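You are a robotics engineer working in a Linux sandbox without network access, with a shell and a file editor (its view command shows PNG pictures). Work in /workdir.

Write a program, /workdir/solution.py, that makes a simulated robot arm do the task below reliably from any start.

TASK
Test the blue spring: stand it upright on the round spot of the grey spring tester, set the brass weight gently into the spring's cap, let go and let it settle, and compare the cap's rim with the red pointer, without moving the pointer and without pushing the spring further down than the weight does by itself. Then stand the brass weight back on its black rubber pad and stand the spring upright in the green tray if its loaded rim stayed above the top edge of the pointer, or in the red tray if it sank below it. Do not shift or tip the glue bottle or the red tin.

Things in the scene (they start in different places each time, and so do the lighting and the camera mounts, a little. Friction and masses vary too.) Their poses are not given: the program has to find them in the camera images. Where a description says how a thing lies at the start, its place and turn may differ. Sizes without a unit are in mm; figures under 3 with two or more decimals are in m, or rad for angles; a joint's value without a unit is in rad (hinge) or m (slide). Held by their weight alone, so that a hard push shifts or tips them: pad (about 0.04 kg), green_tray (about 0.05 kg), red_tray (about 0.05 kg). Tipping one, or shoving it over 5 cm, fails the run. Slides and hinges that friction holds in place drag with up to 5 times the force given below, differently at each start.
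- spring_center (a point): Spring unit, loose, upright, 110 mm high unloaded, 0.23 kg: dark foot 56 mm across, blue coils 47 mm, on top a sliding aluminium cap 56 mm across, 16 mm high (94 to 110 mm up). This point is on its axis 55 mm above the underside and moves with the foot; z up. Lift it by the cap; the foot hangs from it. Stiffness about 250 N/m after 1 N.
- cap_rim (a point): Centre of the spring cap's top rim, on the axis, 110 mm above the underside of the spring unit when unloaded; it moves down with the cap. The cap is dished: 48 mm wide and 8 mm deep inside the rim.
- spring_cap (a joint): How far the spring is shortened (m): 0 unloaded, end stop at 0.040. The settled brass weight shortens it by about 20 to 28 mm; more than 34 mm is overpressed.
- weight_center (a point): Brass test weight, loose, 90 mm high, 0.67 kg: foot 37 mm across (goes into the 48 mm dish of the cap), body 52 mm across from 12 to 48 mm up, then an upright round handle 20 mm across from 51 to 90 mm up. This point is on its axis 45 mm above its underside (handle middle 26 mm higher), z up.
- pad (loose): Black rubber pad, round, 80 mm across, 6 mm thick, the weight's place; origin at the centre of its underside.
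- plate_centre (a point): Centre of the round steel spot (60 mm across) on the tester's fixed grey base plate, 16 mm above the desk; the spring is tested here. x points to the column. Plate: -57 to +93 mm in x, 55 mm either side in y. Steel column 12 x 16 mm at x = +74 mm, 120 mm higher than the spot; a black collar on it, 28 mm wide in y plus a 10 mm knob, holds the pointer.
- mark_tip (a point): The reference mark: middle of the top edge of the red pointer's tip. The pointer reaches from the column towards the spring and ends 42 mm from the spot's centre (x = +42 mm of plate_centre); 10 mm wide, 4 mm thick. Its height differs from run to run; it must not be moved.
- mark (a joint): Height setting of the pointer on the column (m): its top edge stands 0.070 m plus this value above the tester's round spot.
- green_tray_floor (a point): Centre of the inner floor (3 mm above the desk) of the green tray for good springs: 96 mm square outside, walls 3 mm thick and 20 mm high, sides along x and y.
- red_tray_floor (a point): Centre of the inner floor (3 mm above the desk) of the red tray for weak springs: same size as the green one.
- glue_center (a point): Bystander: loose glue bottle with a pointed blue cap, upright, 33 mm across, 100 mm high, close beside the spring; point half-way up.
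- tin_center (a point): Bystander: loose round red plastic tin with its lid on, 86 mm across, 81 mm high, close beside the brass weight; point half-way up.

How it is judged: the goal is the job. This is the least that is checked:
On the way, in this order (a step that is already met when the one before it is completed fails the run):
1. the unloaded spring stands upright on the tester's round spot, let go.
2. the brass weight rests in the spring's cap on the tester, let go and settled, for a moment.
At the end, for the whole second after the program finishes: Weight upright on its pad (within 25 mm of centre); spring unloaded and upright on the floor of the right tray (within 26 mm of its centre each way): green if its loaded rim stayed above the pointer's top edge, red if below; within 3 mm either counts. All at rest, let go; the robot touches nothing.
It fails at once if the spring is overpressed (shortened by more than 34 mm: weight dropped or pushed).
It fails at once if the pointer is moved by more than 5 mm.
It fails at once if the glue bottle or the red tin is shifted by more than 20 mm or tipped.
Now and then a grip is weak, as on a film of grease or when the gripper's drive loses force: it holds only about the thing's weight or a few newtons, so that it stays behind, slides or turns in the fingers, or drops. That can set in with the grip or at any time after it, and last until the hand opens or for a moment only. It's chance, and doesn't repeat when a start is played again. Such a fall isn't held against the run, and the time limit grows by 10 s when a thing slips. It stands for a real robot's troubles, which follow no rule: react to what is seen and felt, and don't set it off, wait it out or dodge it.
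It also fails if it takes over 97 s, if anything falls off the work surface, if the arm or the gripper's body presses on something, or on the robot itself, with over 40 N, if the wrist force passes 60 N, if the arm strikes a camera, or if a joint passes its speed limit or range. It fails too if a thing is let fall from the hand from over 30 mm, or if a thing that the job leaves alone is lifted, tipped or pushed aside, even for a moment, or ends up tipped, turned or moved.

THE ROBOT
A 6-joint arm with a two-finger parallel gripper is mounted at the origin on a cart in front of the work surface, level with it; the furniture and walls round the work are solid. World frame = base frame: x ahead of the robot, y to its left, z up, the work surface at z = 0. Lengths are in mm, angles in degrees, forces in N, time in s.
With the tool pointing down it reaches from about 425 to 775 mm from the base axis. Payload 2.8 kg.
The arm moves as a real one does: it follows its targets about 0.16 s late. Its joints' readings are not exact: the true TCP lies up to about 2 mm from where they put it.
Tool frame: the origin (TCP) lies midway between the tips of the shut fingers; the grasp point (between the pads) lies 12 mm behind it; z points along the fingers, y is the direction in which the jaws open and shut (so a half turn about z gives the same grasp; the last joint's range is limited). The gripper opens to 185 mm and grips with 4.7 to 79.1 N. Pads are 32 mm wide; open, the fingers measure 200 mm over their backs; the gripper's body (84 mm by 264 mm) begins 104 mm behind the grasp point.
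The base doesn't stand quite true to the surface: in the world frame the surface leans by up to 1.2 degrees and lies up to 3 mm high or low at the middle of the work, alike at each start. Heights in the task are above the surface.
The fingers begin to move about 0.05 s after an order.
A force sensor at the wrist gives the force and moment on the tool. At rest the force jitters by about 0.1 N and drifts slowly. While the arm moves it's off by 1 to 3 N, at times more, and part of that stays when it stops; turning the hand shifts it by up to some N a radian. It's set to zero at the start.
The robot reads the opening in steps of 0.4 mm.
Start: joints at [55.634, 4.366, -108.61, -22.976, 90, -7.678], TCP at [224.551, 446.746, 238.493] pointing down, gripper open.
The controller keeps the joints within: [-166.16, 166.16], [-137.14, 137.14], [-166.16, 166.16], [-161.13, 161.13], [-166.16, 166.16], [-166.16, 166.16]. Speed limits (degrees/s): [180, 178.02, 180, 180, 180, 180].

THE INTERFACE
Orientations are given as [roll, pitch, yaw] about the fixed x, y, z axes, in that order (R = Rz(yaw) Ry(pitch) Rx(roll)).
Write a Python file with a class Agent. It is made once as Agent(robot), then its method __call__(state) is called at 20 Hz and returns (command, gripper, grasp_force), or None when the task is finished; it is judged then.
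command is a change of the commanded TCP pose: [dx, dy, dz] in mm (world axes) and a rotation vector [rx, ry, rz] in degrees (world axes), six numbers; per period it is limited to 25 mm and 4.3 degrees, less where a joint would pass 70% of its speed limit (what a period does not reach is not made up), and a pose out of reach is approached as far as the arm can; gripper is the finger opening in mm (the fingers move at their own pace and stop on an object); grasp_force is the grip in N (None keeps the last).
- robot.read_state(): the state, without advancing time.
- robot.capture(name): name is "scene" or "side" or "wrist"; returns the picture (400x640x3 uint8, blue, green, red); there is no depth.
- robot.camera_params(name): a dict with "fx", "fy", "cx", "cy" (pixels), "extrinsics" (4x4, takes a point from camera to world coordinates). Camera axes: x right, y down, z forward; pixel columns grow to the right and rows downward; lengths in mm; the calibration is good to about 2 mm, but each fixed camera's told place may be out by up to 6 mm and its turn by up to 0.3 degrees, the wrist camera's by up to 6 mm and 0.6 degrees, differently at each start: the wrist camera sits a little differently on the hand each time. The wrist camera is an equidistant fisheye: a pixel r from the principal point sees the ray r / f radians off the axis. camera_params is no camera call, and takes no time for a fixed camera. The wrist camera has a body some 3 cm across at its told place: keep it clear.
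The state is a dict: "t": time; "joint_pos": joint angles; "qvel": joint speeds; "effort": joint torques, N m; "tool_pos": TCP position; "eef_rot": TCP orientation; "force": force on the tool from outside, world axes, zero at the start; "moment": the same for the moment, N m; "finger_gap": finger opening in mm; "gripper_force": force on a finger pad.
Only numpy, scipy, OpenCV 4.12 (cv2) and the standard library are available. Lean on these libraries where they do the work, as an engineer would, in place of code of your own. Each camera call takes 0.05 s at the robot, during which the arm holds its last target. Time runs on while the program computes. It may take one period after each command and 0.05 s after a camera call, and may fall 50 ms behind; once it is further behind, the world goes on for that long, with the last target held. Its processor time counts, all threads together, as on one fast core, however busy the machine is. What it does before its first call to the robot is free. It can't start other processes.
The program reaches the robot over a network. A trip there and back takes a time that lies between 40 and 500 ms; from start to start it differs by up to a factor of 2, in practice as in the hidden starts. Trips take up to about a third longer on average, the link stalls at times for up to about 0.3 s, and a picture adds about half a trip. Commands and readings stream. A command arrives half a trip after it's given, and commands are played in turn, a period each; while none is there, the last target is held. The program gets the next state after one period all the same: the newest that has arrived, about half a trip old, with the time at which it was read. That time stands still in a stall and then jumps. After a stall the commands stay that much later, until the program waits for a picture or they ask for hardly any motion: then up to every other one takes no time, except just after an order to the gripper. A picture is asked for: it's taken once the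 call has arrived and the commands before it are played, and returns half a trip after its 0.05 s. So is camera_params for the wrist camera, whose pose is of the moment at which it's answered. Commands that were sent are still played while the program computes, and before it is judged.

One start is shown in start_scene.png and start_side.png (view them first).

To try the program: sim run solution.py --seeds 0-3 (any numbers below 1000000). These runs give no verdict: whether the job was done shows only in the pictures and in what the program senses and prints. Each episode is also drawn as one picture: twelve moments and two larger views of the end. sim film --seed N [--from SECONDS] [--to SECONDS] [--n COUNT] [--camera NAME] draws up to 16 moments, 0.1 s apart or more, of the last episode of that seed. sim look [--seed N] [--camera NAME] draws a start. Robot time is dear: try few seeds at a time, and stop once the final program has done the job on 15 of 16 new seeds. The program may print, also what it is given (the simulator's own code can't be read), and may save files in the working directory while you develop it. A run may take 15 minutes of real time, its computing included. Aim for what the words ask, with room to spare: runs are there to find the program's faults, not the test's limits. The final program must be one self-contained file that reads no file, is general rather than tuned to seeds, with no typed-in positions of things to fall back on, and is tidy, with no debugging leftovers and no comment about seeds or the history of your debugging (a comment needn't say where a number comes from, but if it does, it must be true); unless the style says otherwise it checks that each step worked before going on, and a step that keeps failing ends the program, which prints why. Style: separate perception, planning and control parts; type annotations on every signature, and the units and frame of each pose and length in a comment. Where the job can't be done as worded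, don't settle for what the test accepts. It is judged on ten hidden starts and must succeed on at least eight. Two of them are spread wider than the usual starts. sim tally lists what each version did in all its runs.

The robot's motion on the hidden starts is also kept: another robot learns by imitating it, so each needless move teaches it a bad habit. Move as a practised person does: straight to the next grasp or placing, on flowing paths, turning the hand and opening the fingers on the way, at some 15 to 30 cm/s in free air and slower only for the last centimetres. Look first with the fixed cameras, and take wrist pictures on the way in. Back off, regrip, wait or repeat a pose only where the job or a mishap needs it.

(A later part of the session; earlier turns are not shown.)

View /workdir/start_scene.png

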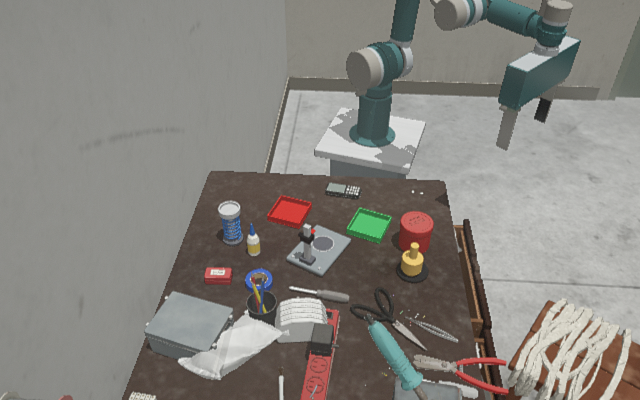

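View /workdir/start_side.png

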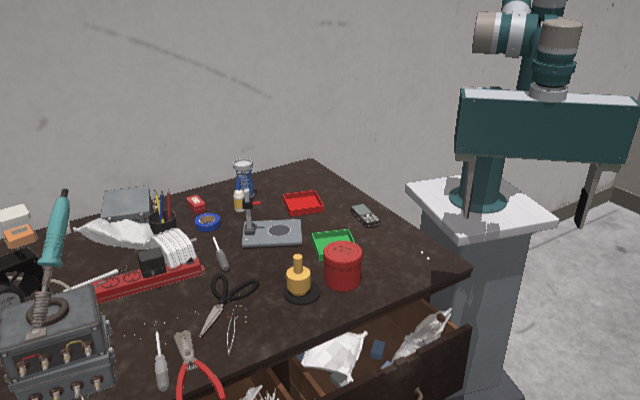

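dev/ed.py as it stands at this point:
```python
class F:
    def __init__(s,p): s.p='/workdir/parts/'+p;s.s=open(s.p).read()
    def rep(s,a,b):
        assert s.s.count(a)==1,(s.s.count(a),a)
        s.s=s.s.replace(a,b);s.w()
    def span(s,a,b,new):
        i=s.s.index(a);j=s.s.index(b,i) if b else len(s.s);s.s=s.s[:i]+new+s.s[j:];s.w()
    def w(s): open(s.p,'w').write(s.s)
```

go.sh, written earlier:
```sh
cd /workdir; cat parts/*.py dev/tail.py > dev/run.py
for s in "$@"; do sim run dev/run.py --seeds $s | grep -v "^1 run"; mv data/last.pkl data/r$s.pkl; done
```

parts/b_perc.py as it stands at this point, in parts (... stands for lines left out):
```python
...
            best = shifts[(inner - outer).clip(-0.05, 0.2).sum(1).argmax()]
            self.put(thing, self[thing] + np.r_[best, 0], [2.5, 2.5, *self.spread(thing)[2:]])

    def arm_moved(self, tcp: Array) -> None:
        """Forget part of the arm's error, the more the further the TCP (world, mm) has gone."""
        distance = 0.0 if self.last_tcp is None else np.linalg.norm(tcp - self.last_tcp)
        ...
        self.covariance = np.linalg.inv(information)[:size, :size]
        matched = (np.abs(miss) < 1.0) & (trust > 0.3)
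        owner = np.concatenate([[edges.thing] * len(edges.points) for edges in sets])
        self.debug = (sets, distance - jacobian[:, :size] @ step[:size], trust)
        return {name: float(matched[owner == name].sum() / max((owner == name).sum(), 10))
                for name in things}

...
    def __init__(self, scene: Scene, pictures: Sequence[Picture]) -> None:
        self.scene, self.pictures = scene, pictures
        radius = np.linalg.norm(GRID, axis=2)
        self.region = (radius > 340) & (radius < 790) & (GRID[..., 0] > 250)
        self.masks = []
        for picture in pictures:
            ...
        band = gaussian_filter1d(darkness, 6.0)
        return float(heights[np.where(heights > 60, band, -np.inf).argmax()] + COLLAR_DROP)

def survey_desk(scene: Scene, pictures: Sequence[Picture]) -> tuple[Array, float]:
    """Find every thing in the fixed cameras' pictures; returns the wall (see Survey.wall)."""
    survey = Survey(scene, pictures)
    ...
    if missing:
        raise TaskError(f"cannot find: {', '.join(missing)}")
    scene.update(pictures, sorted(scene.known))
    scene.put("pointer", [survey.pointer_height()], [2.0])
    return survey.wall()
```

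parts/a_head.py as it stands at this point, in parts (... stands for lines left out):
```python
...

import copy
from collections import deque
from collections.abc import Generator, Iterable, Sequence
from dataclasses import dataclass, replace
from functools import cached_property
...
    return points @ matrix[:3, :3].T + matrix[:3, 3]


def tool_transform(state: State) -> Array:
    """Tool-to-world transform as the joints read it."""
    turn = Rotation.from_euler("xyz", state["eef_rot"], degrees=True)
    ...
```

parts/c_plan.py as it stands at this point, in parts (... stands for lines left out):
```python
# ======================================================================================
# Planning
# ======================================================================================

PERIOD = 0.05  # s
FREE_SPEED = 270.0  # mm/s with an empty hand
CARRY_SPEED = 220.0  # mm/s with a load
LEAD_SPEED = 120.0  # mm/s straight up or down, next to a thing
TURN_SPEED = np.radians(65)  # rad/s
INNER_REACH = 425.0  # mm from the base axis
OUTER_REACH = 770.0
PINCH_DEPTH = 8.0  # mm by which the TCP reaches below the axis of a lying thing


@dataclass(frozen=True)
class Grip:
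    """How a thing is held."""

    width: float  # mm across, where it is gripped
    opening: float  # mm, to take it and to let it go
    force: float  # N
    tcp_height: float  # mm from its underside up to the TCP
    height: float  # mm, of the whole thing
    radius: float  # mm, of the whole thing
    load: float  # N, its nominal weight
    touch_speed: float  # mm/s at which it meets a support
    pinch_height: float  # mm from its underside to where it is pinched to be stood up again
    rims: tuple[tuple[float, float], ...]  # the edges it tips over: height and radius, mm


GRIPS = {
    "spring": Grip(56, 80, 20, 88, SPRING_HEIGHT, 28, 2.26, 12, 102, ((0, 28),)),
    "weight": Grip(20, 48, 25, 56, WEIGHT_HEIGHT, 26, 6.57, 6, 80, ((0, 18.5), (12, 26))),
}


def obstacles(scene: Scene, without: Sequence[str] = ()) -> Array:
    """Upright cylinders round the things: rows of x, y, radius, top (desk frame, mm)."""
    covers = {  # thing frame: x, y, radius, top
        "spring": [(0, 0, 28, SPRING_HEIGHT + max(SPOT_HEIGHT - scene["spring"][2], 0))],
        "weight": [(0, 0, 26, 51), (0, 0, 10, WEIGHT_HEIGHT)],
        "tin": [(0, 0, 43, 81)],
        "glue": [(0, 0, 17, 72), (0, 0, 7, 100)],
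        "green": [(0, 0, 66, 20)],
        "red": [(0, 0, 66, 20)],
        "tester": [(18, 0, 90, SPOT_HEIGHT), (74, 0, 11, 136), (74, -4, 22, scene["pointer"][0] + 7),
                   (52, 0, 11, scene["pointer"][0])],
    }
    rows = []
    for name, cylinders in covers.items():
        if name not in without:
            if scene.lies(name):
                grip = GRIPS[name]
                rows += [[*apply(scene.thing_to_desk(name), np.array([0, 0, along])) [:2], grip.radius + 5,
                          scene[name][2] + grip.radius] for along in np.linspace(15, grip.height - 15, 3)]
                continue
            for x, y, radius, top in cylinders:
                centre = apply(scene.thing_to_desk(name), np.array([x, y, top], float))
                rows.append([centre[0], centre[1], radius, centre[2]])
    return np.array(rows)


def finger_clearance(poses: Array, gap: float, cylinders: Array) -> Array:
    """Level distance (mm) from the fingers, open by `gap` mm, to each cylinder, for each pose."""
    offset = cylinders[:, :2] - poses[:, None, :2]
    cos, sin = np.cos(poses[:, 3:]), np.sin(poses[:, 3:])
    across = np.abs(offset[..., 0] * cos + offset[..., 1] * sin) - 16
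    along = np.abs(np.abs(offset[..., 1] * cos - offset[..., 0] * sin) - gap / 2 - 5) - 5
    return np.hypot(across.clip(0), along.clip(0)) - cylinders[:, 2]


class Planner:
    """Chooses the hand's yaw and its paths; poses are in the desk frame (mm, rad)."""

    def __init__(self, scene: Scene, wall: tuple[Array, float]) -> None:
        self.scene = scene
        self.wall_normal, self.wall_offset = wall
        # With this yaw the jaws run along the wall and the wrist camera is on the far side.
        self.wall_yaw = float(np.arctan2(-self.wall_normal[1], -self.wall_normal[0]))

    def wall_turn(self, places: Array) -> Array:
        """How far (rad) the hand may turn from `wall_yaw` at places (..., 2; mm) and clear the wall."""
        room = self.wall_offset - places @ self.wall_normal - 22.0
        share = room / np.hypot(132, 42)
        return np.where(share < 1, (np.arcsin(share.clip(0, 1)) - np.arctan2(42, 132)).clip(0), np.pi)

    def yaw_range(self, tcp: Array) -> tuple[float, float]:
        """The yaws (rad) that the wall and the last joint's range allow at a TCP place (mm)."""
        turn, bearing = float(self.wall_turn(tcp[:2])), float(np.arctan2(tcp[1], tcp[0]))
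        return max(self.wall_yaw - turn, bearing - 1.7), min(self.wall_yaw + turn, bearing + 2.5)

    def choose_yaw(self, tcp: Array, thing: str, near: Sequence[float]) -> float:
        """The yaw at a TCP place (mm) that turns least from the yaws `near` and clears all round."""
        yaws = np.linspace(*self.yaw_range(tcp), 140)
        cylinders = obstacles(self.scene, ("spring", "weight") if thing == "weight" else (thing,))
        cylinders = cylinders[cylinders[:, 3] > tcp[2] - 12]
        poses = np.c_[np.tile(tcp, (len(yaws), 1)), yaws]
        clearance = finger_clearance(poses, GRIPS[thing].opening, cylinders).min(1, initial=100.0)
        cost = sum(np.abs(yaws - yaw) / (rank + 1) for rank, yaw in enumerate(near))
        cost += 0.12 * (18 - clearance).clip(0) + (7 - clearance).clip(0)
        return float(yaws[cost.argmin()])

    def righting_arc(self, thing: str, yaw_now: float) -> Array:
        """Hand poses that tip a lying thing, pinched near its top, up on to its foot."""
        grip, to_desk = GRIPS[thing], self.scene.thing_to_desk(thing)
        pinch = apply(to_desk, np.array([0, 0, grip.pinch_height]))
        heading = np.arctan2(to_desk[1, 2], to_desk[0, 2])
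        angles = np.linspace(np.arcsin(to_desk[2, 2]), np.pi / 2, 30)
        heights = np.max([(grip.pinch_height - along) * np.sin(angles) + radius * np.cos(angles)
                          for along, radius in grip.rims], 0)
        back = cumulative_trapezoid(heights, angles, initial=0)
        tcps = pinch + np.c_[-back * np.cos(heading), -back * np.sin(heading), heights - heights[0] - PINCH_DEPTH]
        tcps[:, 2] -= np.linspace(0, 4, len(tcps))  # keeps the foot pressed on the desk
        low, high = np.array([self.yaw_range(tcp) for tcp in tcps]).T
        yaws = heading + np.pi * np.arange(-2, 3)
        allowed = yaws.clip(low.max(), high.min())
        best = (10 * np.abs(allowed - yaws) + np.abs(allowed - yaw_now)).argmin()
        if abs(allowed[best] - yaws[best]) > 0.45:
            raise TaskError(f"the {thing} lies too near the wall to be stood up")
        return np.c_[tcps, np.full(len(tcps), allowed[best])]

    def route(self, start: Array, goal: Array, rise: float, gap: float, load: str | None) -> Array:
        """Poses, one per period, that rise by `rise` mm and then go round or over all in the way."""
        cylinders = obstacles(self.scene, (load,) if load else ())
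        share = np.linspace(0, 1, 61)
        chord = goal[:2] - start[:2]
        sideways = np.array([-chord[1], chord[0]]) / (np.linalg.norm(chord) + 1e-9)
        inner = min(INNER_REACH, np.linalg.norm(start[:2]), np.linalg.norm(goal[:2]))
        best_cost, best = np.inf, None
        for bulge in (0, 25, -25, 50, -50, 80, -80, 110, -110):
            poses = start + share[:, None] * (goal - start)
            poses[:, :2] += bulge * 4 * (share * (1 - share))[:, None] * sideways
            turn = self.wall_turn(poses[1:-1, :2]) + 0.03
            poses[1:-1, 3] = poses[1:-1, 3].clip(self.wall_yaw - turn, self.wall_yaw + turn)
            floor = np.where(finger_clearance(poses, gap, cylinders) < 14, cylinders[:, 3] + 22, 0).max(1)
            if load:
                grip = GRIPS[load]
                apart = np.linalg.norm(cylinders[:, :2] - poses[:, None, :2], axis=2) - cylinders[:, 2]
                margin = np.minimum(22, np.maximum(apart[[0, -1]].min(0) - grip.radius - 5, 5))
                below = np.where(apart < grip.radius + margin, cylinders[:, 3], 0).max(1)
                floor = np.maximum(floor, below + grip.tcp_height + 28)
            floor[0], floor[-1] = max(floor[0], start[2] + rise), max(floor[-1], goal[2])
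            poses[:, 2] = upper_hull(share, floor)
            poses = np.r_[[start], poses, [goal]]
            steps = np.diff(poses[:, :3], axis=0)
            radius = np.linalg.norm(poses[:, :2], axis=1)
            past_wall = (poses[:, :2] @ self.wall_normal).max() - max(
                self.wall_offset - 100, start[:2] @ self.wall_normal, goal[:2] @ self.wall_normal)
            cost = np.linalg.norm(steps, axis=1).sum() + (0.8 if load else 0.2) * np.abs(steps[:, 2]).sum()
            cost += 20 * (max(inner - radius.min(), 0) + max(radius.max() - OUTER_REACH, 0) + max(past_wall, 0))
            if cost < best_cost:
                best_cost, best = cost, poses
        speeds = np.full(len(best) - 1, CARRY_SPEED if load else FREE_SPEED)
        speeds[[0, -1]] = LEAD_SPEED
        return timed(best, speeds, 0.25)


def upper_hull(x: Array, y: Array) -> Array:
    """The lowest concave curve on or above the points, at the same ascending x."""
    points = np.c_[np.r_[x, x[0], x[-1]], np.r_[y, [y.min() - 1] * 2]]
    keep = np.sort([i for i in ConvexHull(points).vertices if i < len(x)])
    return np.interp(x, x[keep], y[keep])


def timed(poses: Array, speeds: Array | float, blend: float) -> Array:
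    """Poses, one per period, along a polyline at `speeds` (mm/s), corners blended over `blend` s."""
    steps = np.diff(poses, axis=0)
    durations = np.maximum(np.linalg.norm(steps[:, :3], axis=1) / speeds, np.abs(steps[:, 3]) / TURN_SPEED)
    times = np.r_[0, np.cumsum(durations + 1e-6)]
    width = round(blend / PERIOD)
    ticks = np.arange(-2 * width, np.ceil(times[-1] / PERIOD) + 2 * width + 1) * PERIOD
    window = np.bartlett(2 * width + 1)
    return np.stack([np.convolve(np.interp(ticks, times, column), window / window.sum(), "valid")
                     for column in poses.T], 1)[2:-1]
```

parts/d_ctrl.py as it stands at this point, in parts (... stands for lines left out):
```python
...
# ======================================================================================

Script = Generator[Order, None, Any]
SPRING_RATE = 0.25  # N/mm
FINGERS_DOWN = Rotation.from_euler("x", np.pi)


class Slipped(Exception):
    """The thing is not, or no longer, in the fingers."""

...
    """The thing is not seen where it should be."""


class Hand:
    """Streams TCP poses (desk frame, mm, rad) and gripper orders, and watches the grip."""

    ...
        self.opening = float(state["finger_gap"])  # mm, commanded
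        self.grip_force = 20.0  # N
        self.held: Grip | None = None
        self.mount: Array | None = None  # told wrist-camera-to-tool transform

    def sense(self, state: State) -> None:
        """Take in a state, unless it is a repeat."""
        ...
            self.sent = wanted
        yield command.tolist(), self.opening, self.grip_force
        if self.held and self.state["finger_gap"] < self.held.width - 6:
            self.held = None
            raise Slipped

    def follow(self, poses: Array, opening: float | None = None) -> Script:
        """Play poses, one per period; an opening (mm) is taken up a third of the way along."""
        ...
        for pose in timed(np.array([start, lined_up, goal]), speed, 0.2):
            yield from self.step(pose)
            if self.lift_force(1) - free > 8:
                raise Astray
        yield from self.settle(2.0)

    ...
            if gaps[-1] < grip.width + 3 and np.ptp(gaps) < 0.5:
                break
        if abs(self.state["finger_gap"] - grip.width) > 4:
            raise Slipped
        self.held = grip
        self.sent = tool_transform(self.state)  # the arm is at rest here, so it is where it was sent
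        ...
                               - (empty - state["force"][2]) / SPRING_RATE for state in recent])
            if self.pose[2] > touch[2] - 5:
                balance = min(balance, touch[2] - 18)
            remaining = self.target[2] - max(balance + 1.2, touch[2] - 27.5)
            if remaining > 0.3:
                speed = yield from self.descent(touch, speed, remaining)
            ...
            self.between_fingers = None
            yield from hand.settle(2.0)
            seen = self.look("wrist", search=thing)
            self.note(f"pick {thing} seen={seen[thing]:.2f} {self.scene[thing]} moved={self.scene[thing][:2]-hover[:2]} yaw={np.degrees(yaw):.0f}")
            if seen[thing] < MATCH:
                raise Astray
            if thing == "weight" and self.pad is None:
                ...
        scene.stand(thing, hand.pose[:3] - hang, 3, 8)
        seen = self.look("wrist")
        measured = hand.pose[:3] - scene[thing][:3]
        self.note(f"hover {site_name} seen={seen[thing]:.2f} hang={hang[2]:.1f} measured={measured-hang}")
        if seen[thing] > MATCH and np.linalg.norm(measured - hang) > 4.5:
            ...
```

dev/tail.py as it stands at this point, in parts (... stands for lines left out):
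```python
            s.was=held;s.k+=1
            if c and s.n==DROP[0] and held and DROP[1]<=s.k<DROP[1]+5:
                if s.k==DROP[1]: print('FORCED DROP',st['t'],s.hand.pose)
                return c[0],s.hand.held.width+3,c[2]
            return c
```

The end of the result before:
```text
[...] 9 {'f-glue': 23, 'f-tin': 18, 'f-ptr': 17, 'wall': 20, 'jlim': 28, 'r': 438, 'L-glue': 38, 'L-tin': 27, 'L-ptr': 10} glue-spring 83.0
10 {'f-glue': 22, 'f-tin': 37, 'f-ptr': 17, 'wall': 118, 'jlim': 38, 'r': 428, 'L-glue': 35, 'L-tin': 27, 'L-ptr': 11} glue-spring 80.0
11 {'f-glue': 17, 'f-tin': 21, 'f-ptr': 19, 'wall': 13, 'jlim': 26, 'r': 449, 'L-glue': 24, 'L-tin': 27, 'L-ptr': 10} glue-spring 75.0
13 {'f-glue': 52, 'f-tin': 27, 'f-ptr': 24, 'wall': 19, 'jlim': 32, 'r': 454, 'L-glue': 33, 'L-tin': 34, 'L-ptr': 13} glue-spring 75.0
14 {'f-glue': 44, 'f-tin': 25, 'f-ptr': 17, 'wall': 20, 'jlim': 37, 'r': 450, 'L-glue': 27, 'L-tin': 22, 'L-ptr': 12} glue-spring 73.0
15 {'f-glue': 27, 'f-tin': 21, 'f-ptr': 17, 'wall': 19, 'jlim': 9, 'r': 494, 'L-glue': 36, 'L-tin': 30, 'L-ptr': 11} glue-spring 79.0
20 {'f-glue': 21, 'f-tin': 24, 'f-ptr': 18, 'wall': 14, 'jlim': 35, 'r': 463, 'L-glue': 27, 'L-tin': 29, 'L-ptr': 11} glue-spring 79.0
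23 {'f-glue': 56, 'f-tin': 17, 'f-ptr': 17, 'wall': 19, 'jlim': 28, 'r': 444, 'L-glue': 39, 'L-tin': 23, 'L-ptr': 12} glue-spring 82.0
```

```bash
cd /workdir/dev; python3 - <<'E'
from ed import F
f=F('b_perc.py')
f.rep('cylinder(27.7, 94, SPRING_HEIGHT, "bright", "t"), cylinder(27.6, 94, SPRING_HEIGHT, "not blue", "b"),\n               cylinder(24, 102, SPRING_HEIGHT, "dark", "t"), cylinder(23.5, 36, 93, "blue", "s"),\n               cylinder(24, 0, 36)),',
 'cylinder(27.7, 94, SPRING_HEIGHT, "bright", "ts"),\n               cylinder(27.6, 94, SPRING_HEIGHT, "not blue", "b"),\n               cylinder(24, 102, SPRING_HEIGHT, "dark", "t"),\n               cylinder(23.5, 36, 93, "blue", "s"), cylinder(24, 0, 36)),')
f.span("    def snap(","    def arm_moved",'''    def snap(self, picture: Picture, thing: str, shifts: Array) -> None:
        """Restart a thing at the one of `shifts` (n, 3; desk axes, mm) where its outline fits best."""
        for edges in self.visible_edges(picture, [thing]):
            points = apply(self.thing_to_desk(thing), edges.points) + shifts[:, None]
            pixels = self.project("desk", picture, points)
            inner, outer = (sample(picture, pixels + side * edges.normals, edges.tints[None])[1]
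                            for side in (-1.2, 1.2))
            best = shifts[(inner - outer).clip(-0.05, 0.2).sum(1).argmax()]
            self.put(thing, self[thing] + np.r_[best, 0, 0], [2.5, 2.5, *self.spread(thing)[2:]])

''')
f.rep('''    def lies(self, name: str) -> bool:
        """Whether a thing is on its side."""
        return bool(self[name][4] > 0.5)
''','''    def leans(self, name: str) -> bool:
        """Whether a thing is not upright."""
        return bool(abs(self[name][4]) > 0.08)

    def lies(self, name: str) -> bool:
        """Whether a thing is on its side."""
        return bool(abs(self[name][4]) > 0.7)

    def on_axis(self, name: str, height: float) -> Array:
        """The point (desk frame, mm) on a thing's axis so many mm from its underside."""
        return apply(self.thing_to_desk(name), np.array([0.0, 0.0, height]))
''')
f.rep('    print("differ", (np.abs(change).max(2) > 20).sum(), gain)\n','')
f.span("def find_again","def survey_desk",'''def guesses(survey: Survey, name: str) -> Iterator[list[Guess]]:
    """Groups of starting values for a thing that has gone astray, the likeliest group first."""
    bases = (2.0, SPOT_HEIGHT, 94.0 if name == "weight" else -8.0)  # the last: weight in the cap
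    upright = [5, 5, 5, 1e-3, 1e-3]
    yield [([*survey.scene[name][:3], 0, 0], upright)] + [
        ([*survey.round_thing(SLICES[name], base)[1], base, 0, 0], upright) for base in bases]
    middle, along = LYING[name]
    yaws = np.radians(np.arange(0, 360, 30))
    headings = np.c_[np.cos(yaws), np.sin(yaws)]
    standing_at = survey.round_thing(SLICES[name], 6.0)[1]
    for attempt in range(2):
        place = survey.round_thing([middle], 4.0)[1]
        yield [([*(place - along * heading), middle[1] + 4, yaw, np.pi / 2], [8, 8, 6, 0.2, 0.08])
               for yaw, heading in zip(yaws, headings)]
        if attempt == 0:
            yield [([*(standing_at - 15 * heading), 6, yaw, 0.25], [6, 6, 5, 0.4, 0.12])
                   for yaw, heading in zip(yaws[::2], headings[::2])]
        survey.region &= np.linalg.norm(GRID - place, axis=2) > 70


def find_again(scene: Scene, pictures: Sequence[Picture], name: str) -> None:
    """Find a thing standing, lying or leaning; the first two pictures are the fixed cameras'."""
    survey = Survey(scene, pictures[:2])
    survey.wall()
    survey.rule_out("glue", "brass")
    best_match, best = 0.0, None
    for group in guesses(survey, name):
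        for value, spread in group:
            trial = copy.deepcopy(scene)
            trial.put(name, value, spread)
            match = trial.update(pictures, [name])[name]
            if match > best_match:
                best_match, best = match, (trial[name], spread)
        print("find", name, best_match, best and best[0])  #DEV
        if best_match > 0.68:
            break
    if best_match < 0.55:
        raise TaskError(f"cannot find the {name}")
    scene.put(name, *best)
    scene.update(pictures, [name])


''')
f.rep("Slice = tuple","Guess = tuple[Sequence[float], Sequence[float]]  # a thing's block of the estimate, and its spreads\nSlice = tuple")
f.rep("(radius > 340)","(radius > 300)")
f.rep("DEBUG=[]\n","DEBUG=[]  #DEV\n");f.rep("step[:size], trust)\n","step[:size], trust)  #DEV\n")
f=F('a_head.py');f.rep("Iterable, Sequence","Iterable, Iterator, Sequence")

f=F('c_plan.py')
f.rep("self.wall_normal - 22.0","self.wall_normal - WALL_MARGIN")
f.rep("OUTER_REACH = 770.0\n","OUTER_REACH = 770.0  # mm from the base axis\nWALL_MARGIN = 32.0  # mm kept between the gripper's body and the wall\n")
f.rep("[[*apply(scene.thing_to_desk(name), np.array([0, 0, along])) [:2], grip.radius + 5,\n                          scene[name][2] + grip.radius] for along","[[*scene.on_axis(name, along)[:2], grip.radius + 5, scene[name][2] + grip.radius]\n                         for along")
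f.span("    def righting_arc","    def route",'''    def righting_arc(self, thing: str, yaw_now: float) -> Array:
        """Hand poses that pinch a lying thing near its top, drag it clear and tip it on to its foot."""
        grip = GRIPS[thing]
        pinch = self.scene.on_axis(thing, grip.pinch_height)
        axis = self.scene.thing_to_desk(thing)[:3, 2]
        heading = np.arctan2(axis[1], axis[0])
        angles = np.linspace(np.arcsin(axis[2]), np.pi / 2, 30)
        heights = np.max([(grip.pinch_height - along) * np.sin(angles) + radius * np.cos(angles)
                          for along, radius in grip.rims], 0)
        back = cumulative_trapezoid(heights, angles, initial=0)
        tcps = pinch + np.c_[-back * np.cos(heading), -back * np.sin(heading), heights - heights[0]]
        tcps[:, 2] -= PINCH_DEPTH + np.linspace(0, 4, len(tcps))  # keeps the foot pressed on the desk
        cylinders = obstacles(self.scene, (thing,))
        cylinders = cylinders[cylinders[:, 3] > self.scene[thing][2] - grip.radius + 6]
        apart = np.linalg.norm((tcps[-1, :2] + DRAGS)[:, None] - cylinders[:, :2], axis=2) - cylinders[:, 2]
        drag = DRAGS[(np.linalg.norm(DRAGS, axis=1) + 5 * (grip.radius - apart.min(1)).clip(0)).argmin()]
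        tcps = np.r_[tcps[:1], tcps[2:3], tcps[2:] + (*drag, 0)]
        low, high = np.array([self.yaw_range(tcp) for tcp in tcps]).T
        yaws = heading + np.pi * np.arange(-2, 3)
        allowed = yaws.clip(low.max(), high.min())
        best = (10 * np.abs(allowed - yaws) + np.abs(allowed - yaw_now)).argmin()
        if abs(allowed[best] - yaws[best]) > 0.5:
            raise TaskError(f"the {thing} lies too near the wall to be stood up")
        return np.c_[tcps, np.full(len(tcps), allowed[best])]

''')
f.rep("PINCH_DEPTH = 8.0","DRAGS = level_shifts(70.0, 10.0)[:, :2]  # mm by which a lying thing may be dragged to clear ground\nPINCH_DEPTH = 8.0")
f.rep("bearing - 1.7","bearing - 1.9")
f=F('a_head.py');f.rep("def tool_transform",'''def level_shifts(radius: float, spacing: float) -> Array:
    """Shifts (n, 3; mm) on a square grid in the xy plane, up to a radius."""
    ticks = spacing * np.arange(-(radius // spacing), radius // spacing + 1)
    return np.array([[x, y, 0.0] for x in ticks for y in ticks if np.hypot(x, y) <= radius])


def tool_transform''')

f=F('d_ctrl.py')
f.rep("        self.mount: Array | None = None  # told wrist-camera-to-tool transform\n","        self.lens: dict[str, Any] = {}  # the wrist camera's\n        self.mount: Array | None = None  # told wrist-camera-to-tool transform\n")
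f.span("# ======================================================================================\n# The task",None,'''# ======================================================================================
# The task
# ======================================================================================

MAX_MISHAPS = 5
MATCH = 0.42  # share of a thing's visible edge that must be found for it to count as seen
PINCH_FORCE = 5.0  # N, light enough for a thing to turn between the pads
NEARBY = level_shifts(18.0, 1.25)  # where a thing is sought round its expected place, mm
SLID = np.outer(np.arange(-36.0, 4.0), (0, 0, 1))  # where a thing is sought in the fingers, mm


@dataclass(frozen=True)
class Site:
    """Where a thing is to stand."""

    place: Array  # centre of the thing's underside, desk frame, mm
    tolerance: float  # mm, level
    hover: float  # mm above the place from which the thing is lowered


class Agent:
    """Runs the spring test, always doing the first step that the scene estimate shows undone."""

    def __init__(self, robot: Any) -> None:
        self.robot = robot
        self.scene = Scene()
        self.hand: Hand | None = None
        self.planner: Planner | None = None
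        self.script = self.run()
        self.pad: Array | None = None  # where the weight first stood, desk frame, mm
        self.tray: str | None = None  # the test's result
        self.between_fingers: str | None = None
        self.gripped_at: Array | None = None  # TCP place (desk frame, mm), until the site is reached
        self.empty_force = 0.0  # N, upward, read just before the last grasp

    def __call__(self, state: State) -> Order | None:
        if self.hand is None:
            self.hand = Hand(self.robot, self.scene, state)
        self.hand.sense(state)
        try:
            return next(self.script, None)
        except TaskError as error:
            print(f"Stopped: {error}")
            return None

    def run(self) -> Script:
        """The whole job."""
        hand = self.hand
        pictures = [hand.capture(camera) for camera in ("scene", "side", "wrist")]
        self.planner = Planner(self.scene, survey_desk(self.scene, pictures[:2]))
        self.scene.update(pictures[2:], [*SHAPES, "hand"])
        mishaps = 0
        while (move := self.next_move()) or not self.tray:
            thing = move[0] if move else "weight"
            try:
                if not move:
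                    yield from self.read_test()
                elif self.scene.lies(thing):
                    yield from self.stand_up(thing)
                else:
                    yield from self.pick(*move)
                    yield from self.place(*move)
            except Mishap as mishap:
                print(f"{hand.state['t']:.1f} s: the {thing} {mishap}")
                mishaps += 1
                if mishaps > MAX_MISHAPS:
                    raise TaskError(f"too many mishaps, the last with the {thing}") from None
                yield from self.recover(thing)
        yield from hand.rise(self.clearing_rise() + 20)
        yield from hand.settle(4.0)
        print(f"Done: the weight is on its pad and the spring in the {self.tray} tray")

    def site(self, name: str) -> Site:
        """A site by name, from the present estimate."""
        if name == "spot":
            return Site(np.r_[self.scene["tester"][:2], SPOT_HEIGHT], 6, 28)
        if name == "cap":
            return Site(np.r_[self.scene["spring"][:2], SPOT_HEIGHT + SPRING_HEIGHT - DISH_DEPTH], 9, 38)
        if name == "pad":
            return Site(self.pad, 15, 34)
        return Site(np.r_[self.scene[name][:2], TRAY_FLOOR], 19, 45)

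    def stands(self, thing: str, site_name: str) -> bool:
        """Whether the estimate has a thing standing at a site (or sunk with the loaded spring)."""
        site = self.site(site_name)
        offset = self.scene[thing][:3] - site.place
        return bool(np.linalg.norm(offset[:2]) < site.tolerance and -40 < offset[2] < 5
                    and not self.scene.leans(thing))

    def next_move(self) -> tuple[str, str] | None:
        """The next thing to move and its site; None when it is time to read the test or to finish."""
        if self.tray:
            moves = (("weight", "pad"), ("spring", self.tray))
        else:
            moves = (("spring", "spot"), ("weight", "cap"))
        return next((move for move in moves if not self.stands(*move)), None)

    def look(self, thing: str, shifts: Array, cameras: Sequence[str] = ("wrist",)) -> bool:
        """Refine the estimate with new pictures; returns whether `thing` was seen.

        It is first sought in the last picture at `shifts` (desk axes, mm) from its expected place.
        """
        pictures = [self.hand.capture(camera) for camera in cameras]
        self.scene.update(pictures, [name for name in (*SHAPES, "hand") if name != thing])
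        self.scene.snap(pictures[-1], thing, shifts)
        match = self.scene.update(pictures, [thing])[thing]
        self.note(f"look {thing} {match:.2f} {self.scene[thing]} yaw={np.degrees(self.hand.pose[3]):.0f}")
        return match > MATCH

    def clearing_rise(self) -> float:
        """How far (mm) the hand must rise for the fingers to clear what stands between them."""
        if self.between_fingers is None:
            return 0.0
        top = self.scene.on_axis(self.between_fingers, GRIPS[self.between_fingers].height)[2]
        top += GRIPS[self.between_fingers].radius * self.scene.lies(self.between_fingers)
        return max(top + 15 - self.hand.target[2], 0.0)

    def approach(self, thing: str, hover: Array, opening: float) -> Script:
        """Move the empty hand to the pose `hover`, opening to so many mm, and find a thing under it."""
        hand = self.hand
        gap = max(hand.opening, opening) if self.between_fingers else opening
        yield from hand.follow(self.planner.route(hand.target, hover, self.clearing_rise(), gap, None), opening)
        self.between_fingers = None
        yield from hand.settle(2.0)
        if not self.look(thing, NEARBY):
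            raise Mishap("is not where it should be")

    def pick(self, thing: str, site_name: str) -> Script:
        """Go to a thing, look at it on the way in, and grip it."""
        hand, grip, planner, scene = self.hand, GRIPS[thing], self.planner, self.scene
        yaw = hand.target[3]
        if self.between_fingers != thing:
            wanted = [yaw]
            if scene.leans(thing):  # jaws that shut along the lean set it straight
                wanted = [yaw + (scene[thing][3] - yaw) % np.pi - np.pi / 2]
            elif thing == "spring":
                wanted.append(planner.choose_yaw(self.site(site_name).place + (0, 0, grip.tcp_height), thing, wanted))
            yaw = planner.choose_yaw(scene.on_axis(thing, grip.tcp_height), thing, wanted)
            yield from self.approach(thing, np.r_[scene.on_axis(thing, grip.height) + (0, 0, 35), yaw], grip.opening)
            yaw = planner.choose_yaw(scene.on_axis(thing, grip.tcp_height), thing, [yaw])
        if thing == "weight" and self.pad is None:
            self.pad = np.r_[scene["weight"][:2], PAD_HEIGHT]
        self.between_fingers = thing
        goal = np.r_[scene.on_axis(thing, grip.tcp_height), yaw]
        if (np.abs(goal - hand.pose)[:3] > (2, 2, 6)).any():
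            yield from hand.reach_down(goal, 100.0)
        self.gripped_at = hand.pose[:3]
        self.empty_force = yield from hand.close(grip)

    def place(self, thing: str, site_name: str) -> Script:
        """Carry the gripped thing to a site, look on the way in, set it down and let go."""
        hand, grip, scene, site = self.hand, GRIPS[thing], self.scene, self.site(site_name)
        unloads_spring = thing == "weight" and self.stands("weight", "cap")
        hang = np.array([0.0, 0.0, hand.pose[2] - scene[thing][2]])  # underside to TCP, desk axes, mm
        lowest = site.place + hang - (0, 0, DEEPEST_SAG * (site_name == "cap"))
        yaw = self.planner.choose_yaw(lowest, thing, [hand.target[3]])
        hover = np.r_[site.place + hang + (0, 0, site.hover), yaw]
        yield from hand.follow(self.planner.route(hand.target, hover, self.clearing_rise(), grip.width, thing))
        yield from hand.settle(2.0)
        self.gripped_at = None
        if unloads_spring:
            scene.stand("spring", [*scene["spring"][:2], SPOT_HEIGHT], 2, 0.3)
        scene.stand(thing, hand.pose[:3] - hang, 3, 4)
        if self.look(thing, SLID) and np.linalg.norm(hand.pose[:3] - scene[thing][:3] - hang) > 4.5:
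            print(f"{hand.state['t']:.1f} s: the {thing} has slid in the fingers")
            hang = hand.pose[:3] - scene[thing][:3]
        self.note(f"hover {site_name} hang={hang} measured={hand.pose[:3] - scene[thing][:3]}")
        goal = np.r_[self.site(site_name).place + hang, yaw]
        if site_name == "cap":
            yield from hand.load_spring(goal, self.empty_force)
        else:
            yield from hand.set_down(goal)
        self.note(f"down {site_name} dz={hand.pose[2]-goal[2]:.2f} force={hand.lift_force(3)-self.empty_force:.2f}")
        yield from hand.open(grip.opening)
        standing = hand.pose[:3] - hang
        if site_name == "cap":  # checked when the test is read
            scene.stand(thing, [*standing[:2], site.place[2] - USUAL_SAG], 2, 4)
            return
        scene.stand(thing, [*standing[:2], site.place[2]], 2, 0.5)
        if not (self.look(thing, level_shifts(6.0, 1.5)) and self.stands(thing, site_name)):
            raise Mishap("does not stand where it was put")

    def read_test(self) -> Script:
        """Let the weight settle, then compare the cap's rim with the pointer."""
        scene = self.scene
        yield from self.hand.wait(0.9)
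        scene.stand("spring", [*scene["spring"][:2], SPOT_HEIGHT - USUAL_SAG], 1.5, 4)
        seen = scene.update([self.hand.capture(camera) for camera in ("side", "wrist")], [*SHAPES, "hand"])
        rim = scene["spring"][2] + SPRING_HEIGHT
        rim_by_weight = scene["weight"][2] + DISH_DEPTH
        self.note(f"test s={seen['spring']:.2f} w={seen['weight']:.2f} p={seen['pointer']:.2f} rim={rim:.2f} by_weight={rim_by_weight:.2f} pointer={self.scene['pointer']} off={self.scene['weight'][:2]-self.scene['spring'][:2]}")
        if min(seen["spring"], seen["weight"]) < MATCH or abs(rim - rim_by_weight) > 5:
            raise Mishap("is not seated in the cap")
        if seen["pointer"] < MATCH:
            raise TaskError("cannot see the pointer")
        margin = (2 * rim + rim_by_weight) / 3 - scene["pointer"][0]
        self.tray = "green" if margin > 0 else "red"
        print(f"The loaded rim stands {margin:+.1f} mm from the pointer's top edge: {self.tray} tray")

    def recover(self, thing: str) -> Script:
        """Open the hand, get clear of a lost thing and find out where everything is."""
        hand, scene = self.hand, self.scene
        stayed = self.gripped_at is not None and np.linalg.norm(hand.pose[:3] - self.gripped_at) < 75
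        hand.held, hand.opening, self.gripped_at = None, GRIPS[thing].opening, None
        yield from hand.stop_sinking()
        if (rise := self.clearing_rise()) > 0:
            yield from hand.rise(rise + 10)
        self.between_fingers = None
        if stayed:  # the next pick looks for it from above
            return
        yield from hand.settle(2.0)
        latest = hand.capture("scene")
        for _ in range(12):  # it may still be rolling
            yield from hand.wait(0.4)
            before, latest = latest, hand.capture("scene")
            if not differ(before, latest):
                break
        pictures = [latest, hand.capture("side"), hand.capture("wrist")]
        for name in sorted(GRIPS, key=lambda name: name != thing):
            find_again(scene, pictures, name)
        for tray in ("green", "red"):
            scene.put(tray, scene[tray], [10, 10, 0.2, 0.15, 1e-4])
        scene.update(pictures, ["green", "red"])

    def stand_up(self, thing: str) -> Script:
        """Pinch a lying thing lightly near its top and swing it up on to its foot."""
        hand, grip, scene = self.hand, GRIPS[thing], self.scene
        hover = self.planner.righting_arc(thing, hand.target[3])[0] + (0, 0, 70, 0)
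        yield from self.approach(thing, hover, grip.width + 16)
        arc = self.planner.righting_arc(thing, hand.target[3])
        self.between_fingers = thing
        yield from hand.reach_down(arc[0], 60.0)
        yield from hand.close(replace(grip, force=PINCH_FORCE))
        yield from hand.follow(timed(np.r_[[hand.target], arc[1:]], 70.0, 0.2))
        yield from hand.settle(2.0)
        yield from hand.open(grip.opening)
        yield from hand.wait(0.5)
        scene.stand(thing, [*arc[-1, :2], scene[thing][2] - grip.radius], 5, 3)
        if not self.look(thing, NEARBY, ("side", "wrist")):
            raise Mishap("did not stand up")

    def note(self, text: str) -> None:  #DEV
        pass  #DEV
''')
f.span("class Slipped","class Hand",'''class Mishap(Exception):
    """Something went wrong with the thing in hand; the text says what."""


''')
f.rep("            self.held = None\n            raise Slipped","            self.held = None\n            raise Mishap(\"slipped out of the fingers\")")
f.rep("> 4:\n            raise Slipped","> 4:\n            raise Mishap(\"was not gripped\")")
f.rep("raise Astray","raise Mishap(\"could not be reached: the fingers struck something\")")
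f.rep("touch[2] - 27.5","touch[2] - DEEPEST_SAG")
f.rep("SPRING_RATE = 0.25  # N/mm\n","SPRING_RATE = 0.25  # N/mm\nUSUAL_SAG = 24.0  # mm by which the weight shortens the spring\nDEEPEST_SAG = 27.0  # mm, beyond which the weight is never lowered\n")
f=F('b_perc.py')
f.rep('''[survey.pointer_height()], [2.0])
''','''[survey.pointer_height()], [2.0])
    scene.update(pictures, ["pointer"])
''')
E
cat > build.sh <<'E'
cd /workdir; cat parts/*.py | grep -v '#DEV' | grep -v 'self.note(' | python3 -c "import sys;sys.stdout.write(sys.stdin.read().rstrip()+'\n')" > solution.py
E
sed -i 's/DROP\[1\]+5/DROP[1]+DROP[2]/; s/s.hand.held.width+3,c\[2\]/DROP[3] and s.hand.held.width+3,(c[2] if DROP[3] else 4.7)/' tail.py
bash build.sh
for a in "12 3 28 5" "16 2 26 1" "17 3 22 1" "18 4 20 5"; do set -- $a; echo "[$2,$3,$4,1]" > drop.json; bash go.sh $1 | grep -vE "desk|printed"; done; rm drop.json
```

```text
seed 12: ran (39.71 s, 4.95 s of it while the program computed)
  peaks (forces smoothed over 0.04 s; joint_speed as a share of its limit): {'wrist_N': 9.32, 'joint_speed': 0.46}
    3.52 look spring 0.84 [617.82 232.73   0.02   0.     0.  ] yaw=63
    7.42 look spring 0.75 [541.14 -82.15  43.79   0.    -0.  ] yaw=25
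    7.42 hover spot hang=[ 0.    0.   89.27] measured=[ 0.53 -0.22 90.59]
    8.52 down spot dz=-0.20 force=-0.28
    9.01 look spring 0.74 [539.06 -83.82  15.92  -0.    -0.  ] yaw=24
    10.85 look weight 1.00 [ 578.4  -234.65    6.     -0.      0.  ] yaw=62
    14.48 look weight 1.00 [537.56 -84.51 152.59  -0.     0.  ] yaw=62
    14.48 hover cap hang=[ 0.    0.   56.03] measured=[ 0.1   0.51 58.63]
    16.17 down cap dz=-21.36 force=-0.42
    17.72 test s=0.65 w=0.99 p=1.00 rim=100.76 by_weight=100.67 pointer=[97.48] off=[0.42 0.57]
    The loaded rim stands +3.2 mm from the pointer's top edge: green tray
    FORCED DROP 19.6083 [ 558.51 -163.79  178.58    1.08]
    20.1 s: the weight slipped out of the fingers
    find weight 0.32989690721649484 [539.98  55.63   2.88  -0.    -0.  ]
    find weight 0.9356435643564357 [514.52  26.7   26.32   0.83   1.58]
    find spring 0.2593984962406015 [553.41 103.48  24.59  -0.     0.  ]
    find spring 0.7653846153846153 [457.04  46.51  26.31   1.09   1.56]
    27.73 look weight 0.86 [515.21  26.43  25.99   0.83   1.57] yaw=47
    33.20 look weight 0.26 [519.74  30.95  -1.46   0.    -0.  ] yaw=48
    33.2 s: the weight did not stand up
    find weight 0.36818181818181817 [526.42  37.25   2.61  -0.    -0.  ]
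    find weight 0.9469387755102041 [499.63   8.11  25.3    0.85   1.56]
    find spring 0.2336065573770492 [462.12  43.39  29.12  -0.     0.  ]
    find spring 0.46236559139784944 [451.17  33.05  23.11   1.11   1.58]
    find spring 0.46236559139784944 [451.17  33.05  23.11   1.11   1.58]
    find spring 0.49310344827586206 [716.77 -11.4   31.6    5.12   1.86]
    Stopped: cannot find the spring
seed 12 drawn, picture: /workdir/pics/film_54_12.png
seed 16: ran (46.4 s, 2.74 s of it while the program computed)
  peaks (forces smoothed over 0.04 s; joint_speed as a share of its limit): {'wrist_N': 9.12, 'joint_speed': 0.45}
    3.34 look spring 0.87 [629.59 334.66  -0.04   0.     0.  ] yaw=63
    7.25 look spring 0.83 [601.13  15.03  42.29  -0.    -0.  ] yaw=29
    7.25 hover spot hang=[ 0.    0.   89.24] measured=[ 1.28  0.37 91.7 ]
    8.28 down spot dz=0.38 force=0.80
    8.78 look spring 0.83 [598.89  13.01  15.8   -0.    -0.  ] yaw=29
    11.25 look weight 1.00 [ 530.55 -305.57    6.      0.      0.  ] yaw=96
    FORCED DROP 14.0083 [ 550.65 -218.33  144.79    1.68]
    14.3 s: the weight slipped out of the fingers
    find weight 0.34946236559139787 [ 625.83 -136.64    1.88   -0.     -0.  ]
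    find weight 0.9317073170731708 [ 588.66 -148.54   26.2     0.26    1.58]
    find spring 0.8559556786703602 [597.71  12.57  15.98   0.     0.  ]
    19.09 look weight 0.86 [ 588.77 -148.92   25.88    0.26    1.57] yaw=15
    24.31 look weight 1.00 [ 563.87 -155.7    -0.38   -0.      0.  ] yaw=15
    27.57 look weight 1.00 [595.44  11.74 155.19  -0.     0.  ] yaw=15
    27.57 hover cap hang=[ 0.    0.   55.82] measured=[ 0.65  0.48 56.14]
    29.30 down cap dz=-22.96 force=-0.38
    30.83 test s=0.76 w=1.00 p=0.95 rim=101.23 by_weight=100.31 pointer=[106.28] off=[-0.11 -0.06]
    The loaded rim stands -5.4 mm from the pointer's top edge: red tray
    34.32 look weight 1.00 [ 531.62 -303.95   41.49    0.     -0.  ] yaw=96
    34.32 hover pad hang=[ 0.    0.   57.22] measured=[ 0.03 -0.77 56.42]
    35.92 down pad dz=-0.84 force=-0.10
    36.41 look weight 1.00 [ 530.66 -305.46    5.99    0.      0.  ] yaw=96
    38.86 look spring 0.67 [597.68  12.2   16.     0.     0.  ] yaw=141
    42.30 look spring 0.86 [441.6  163.2   46.28   0.     0.  ] yaw=141
    42.30 hover red hang=[ 0.    0.   88.61] measured=[-0.48  0.47 89.56]
    43.65 down red dz=-1.62 force=1.02
    44.14 look spring 0.86 [442.04 164.02   2.88   0.     0.  ] yaw=141
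    Done: the weight is on its pad and the spring in the red tray
seed 16 drawn, picture: /workdir/pics/film_55_16.png
seed 17: ran (51.51 s, 2.79 s of it while the program computed)
  peaks (forces smoothed over 0.04 s; joint_speed as a share of its limit): {'wrist_N': 10.27, 'joint_speed': 0.36}
    4.94 look spring 0.84 [ 586.49 -222.43   -0.      0.      0.  ] yaw=63
    8.48 look spring 0.85 [519.82 -60.11  44.14   0.    -0.  ] yaw=33
    8.48 hover spot hang=[ 0.    0.   89.14] measured=[-0.18  0.45 89.25]
    9.62 down spot dz=-0.62 force=0.62
    10.22 look spring 0.85 [520.56 -58.55  15.95   0.    -0.  ] yaw=33
    12.90 look weight 1.00 [607.34 291.99   6.01  -0.    -0.  ] yaw=34
    17.44 look weight 1.00 [520.8  -57.86 155.6   -0.     0.  ] yaw=33
    17.44 hover cap hang=[ 0.    0.   56.15] measured=[ 0.32  0.02 56.94]
    19.30 down cap dz=-22.25 force=-0.33
    20.98 test s=0.71 w=0.97 p=1.00 rim=101.82 by_weight=99.43 pointer=[93.] off=[-1.37 -1.17]
    The loaded rim stands +8.0 mm from the pointer's top edge: green tray
    FORCED DROP 22.6 [525.93 -32.25 206.87   0.58]
    22.9 s: the weight slipped out of the fingers
    find weight 0.30569948186528495 [468.4   49.75   0.15   0.    -0.  ]
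    find weight 0.8478260869565217 [482.32  25.19  26.26   2.45   1.58]
    find spring 0.8007246376811594 [520.45 -59.09  15.83   0.     0.  ]
    28.77 look weight 0.85 [482.02  25.02  25.96   2.45   1.59] yaw=-40
    34.89 look weight 0.94 [457.58  23.77  -0.74  -0.     0.  ] yaw=-40
    38.72 look weight 1.00 [605.98 290.92  40.39   0.     0.  ] yaw=-40
    38.72 hover pad hang=[ 0.    0.   55.66] measured=[ 0.27  0.59 55.34]
    40.34 down pad dz=-0.59 force=-0.80
    40.94 look weight 1.00 [607.44 291.65   5.92   0.     0.  ] yaw=-40
    43.70 look spring 0.86 [520.86 -58.49  16.04   0.     0.  ] yaw=-38
    47.17 look spring 0.90 [ 393.83 -186.3    47.44   -0.      0.  ] yaw=-39
    47.17 hover green hang=[ 0.    0.   88.47] measured=[ 0.34 -0.78 88.71]
    48.54 down green dz=-0.40 force=0.31
    49.13 look spring 0.95 [ 393.55 -186.12    2.99    0.     -0.  ] yaw=-39
    Done: the weight is on its pad and the spring in the green tray
seed 17 drawn, picture: /workdir/pics/film_56_17.png
seed 18: ran (44.93 s, 3.26 s of it while the program computed)
  peaks (forces smoothed over 0.04 s; joint_speed as a share of its limit): {'wrist_N': 8.84, 'joint_speed': 0.46}
    3.62 look spring 0.83 [536.77 155.    -0.04  -0.    -0.  ] yaw=63
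    7.15 look spring 0.79 [555.58 -47.9   42.11   0.    -0.  ] yaw=22
    7.15 hover spot hang=[ 0.    0.   89.24] measured=[ 1.68  0.3  91.7 ]
    8.15 down spot dz=0.71 force=-0.31
    8.64 look spring 0.75 [555.03 -50.63  15.8    0.    -0.  ] yaw=22
    11.13 look weight 1.00 [ 588.52 -309.22    6.      0.     -0.  ] yaw=104
    15.04 look weight 1.00 [554.03 -52.6  153.92   0.    -0.  ] yaw=104
    15.04 hover cap hang=[ 0.    0.   56.06] measured=[-0.39  1.26 57.2 ]
    16.77 down cap dz=-22.23 force=-0.62
    18.32 test s=0.77 w=0.98 p=0.99 rim=100.14 by_weight=100.23 pointer=[117.55] off=[0.15 0.43]
    The loaded rim stands -17.4 mm from the pointer's top edge: red tray
    21.36 look weight 1.00 [ 588.3  -308.48   40.15    0.     -0.  ] yaw=105
    21.36 hover pad hang=[ 0.    0.   58.64] measured=[ 0.37 -0.15 59.41]
    22.97 down pad dz=-0.98 force=-0.80
    23.46 look weight 0.98 [ 588.28 -309.19    6.      0.     -0.  ] yaw=105
    25.67 look spring 0.85 [554.14 -51.01  15.99  -0.    -0.  ] yaw=133
    FORCED DROP 28.0583 [523.01  -8.74 139.97   2.33]
    28.5 s: the spring slipped out of the fingers
    find spring 0.19305019305019305 [548.79 -47.95   0.46   0.     0.  ]
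    find spring 0.5025906735751295 [745.26  -6.36  28.     4.71   1.86]
    find spring 0.5025906735751295 [745.26  -6.36  28.     4.71   1.86]
    find spring 0.6926229508196722 [470.85  44.62  25.44   2.25   1.49]
    find weight 0.9683544303797469 [ 588.44 -309.41    5.56    0.      0.  ]
    32.74 look spring 0.70 [470.61  44.95  24.38   2.25   1.49] yaw=129
    38.45 look spring 0.77 [484.74  25.27  -0.67  -0.    -0.  ] yaw=129
    40.64 look spring 0.80 [425.3  119.79  46.9   -0.    -0.  ] yaw=129
    40.64 hover red hang=[ 0.    0.   86.22] measured=[ 0.79 -0.77 87.16]
    42.11 down red dz=-1.72 force=-0.50
    42.60 look spring 0.85 [424.72 120.68   2.87  -0.     0.  ] yaw=129
    Done: the weight is on its pad and the spring in the red tray
seed 18 drawn, picture: /workdir/pics/film_57_18.png
```

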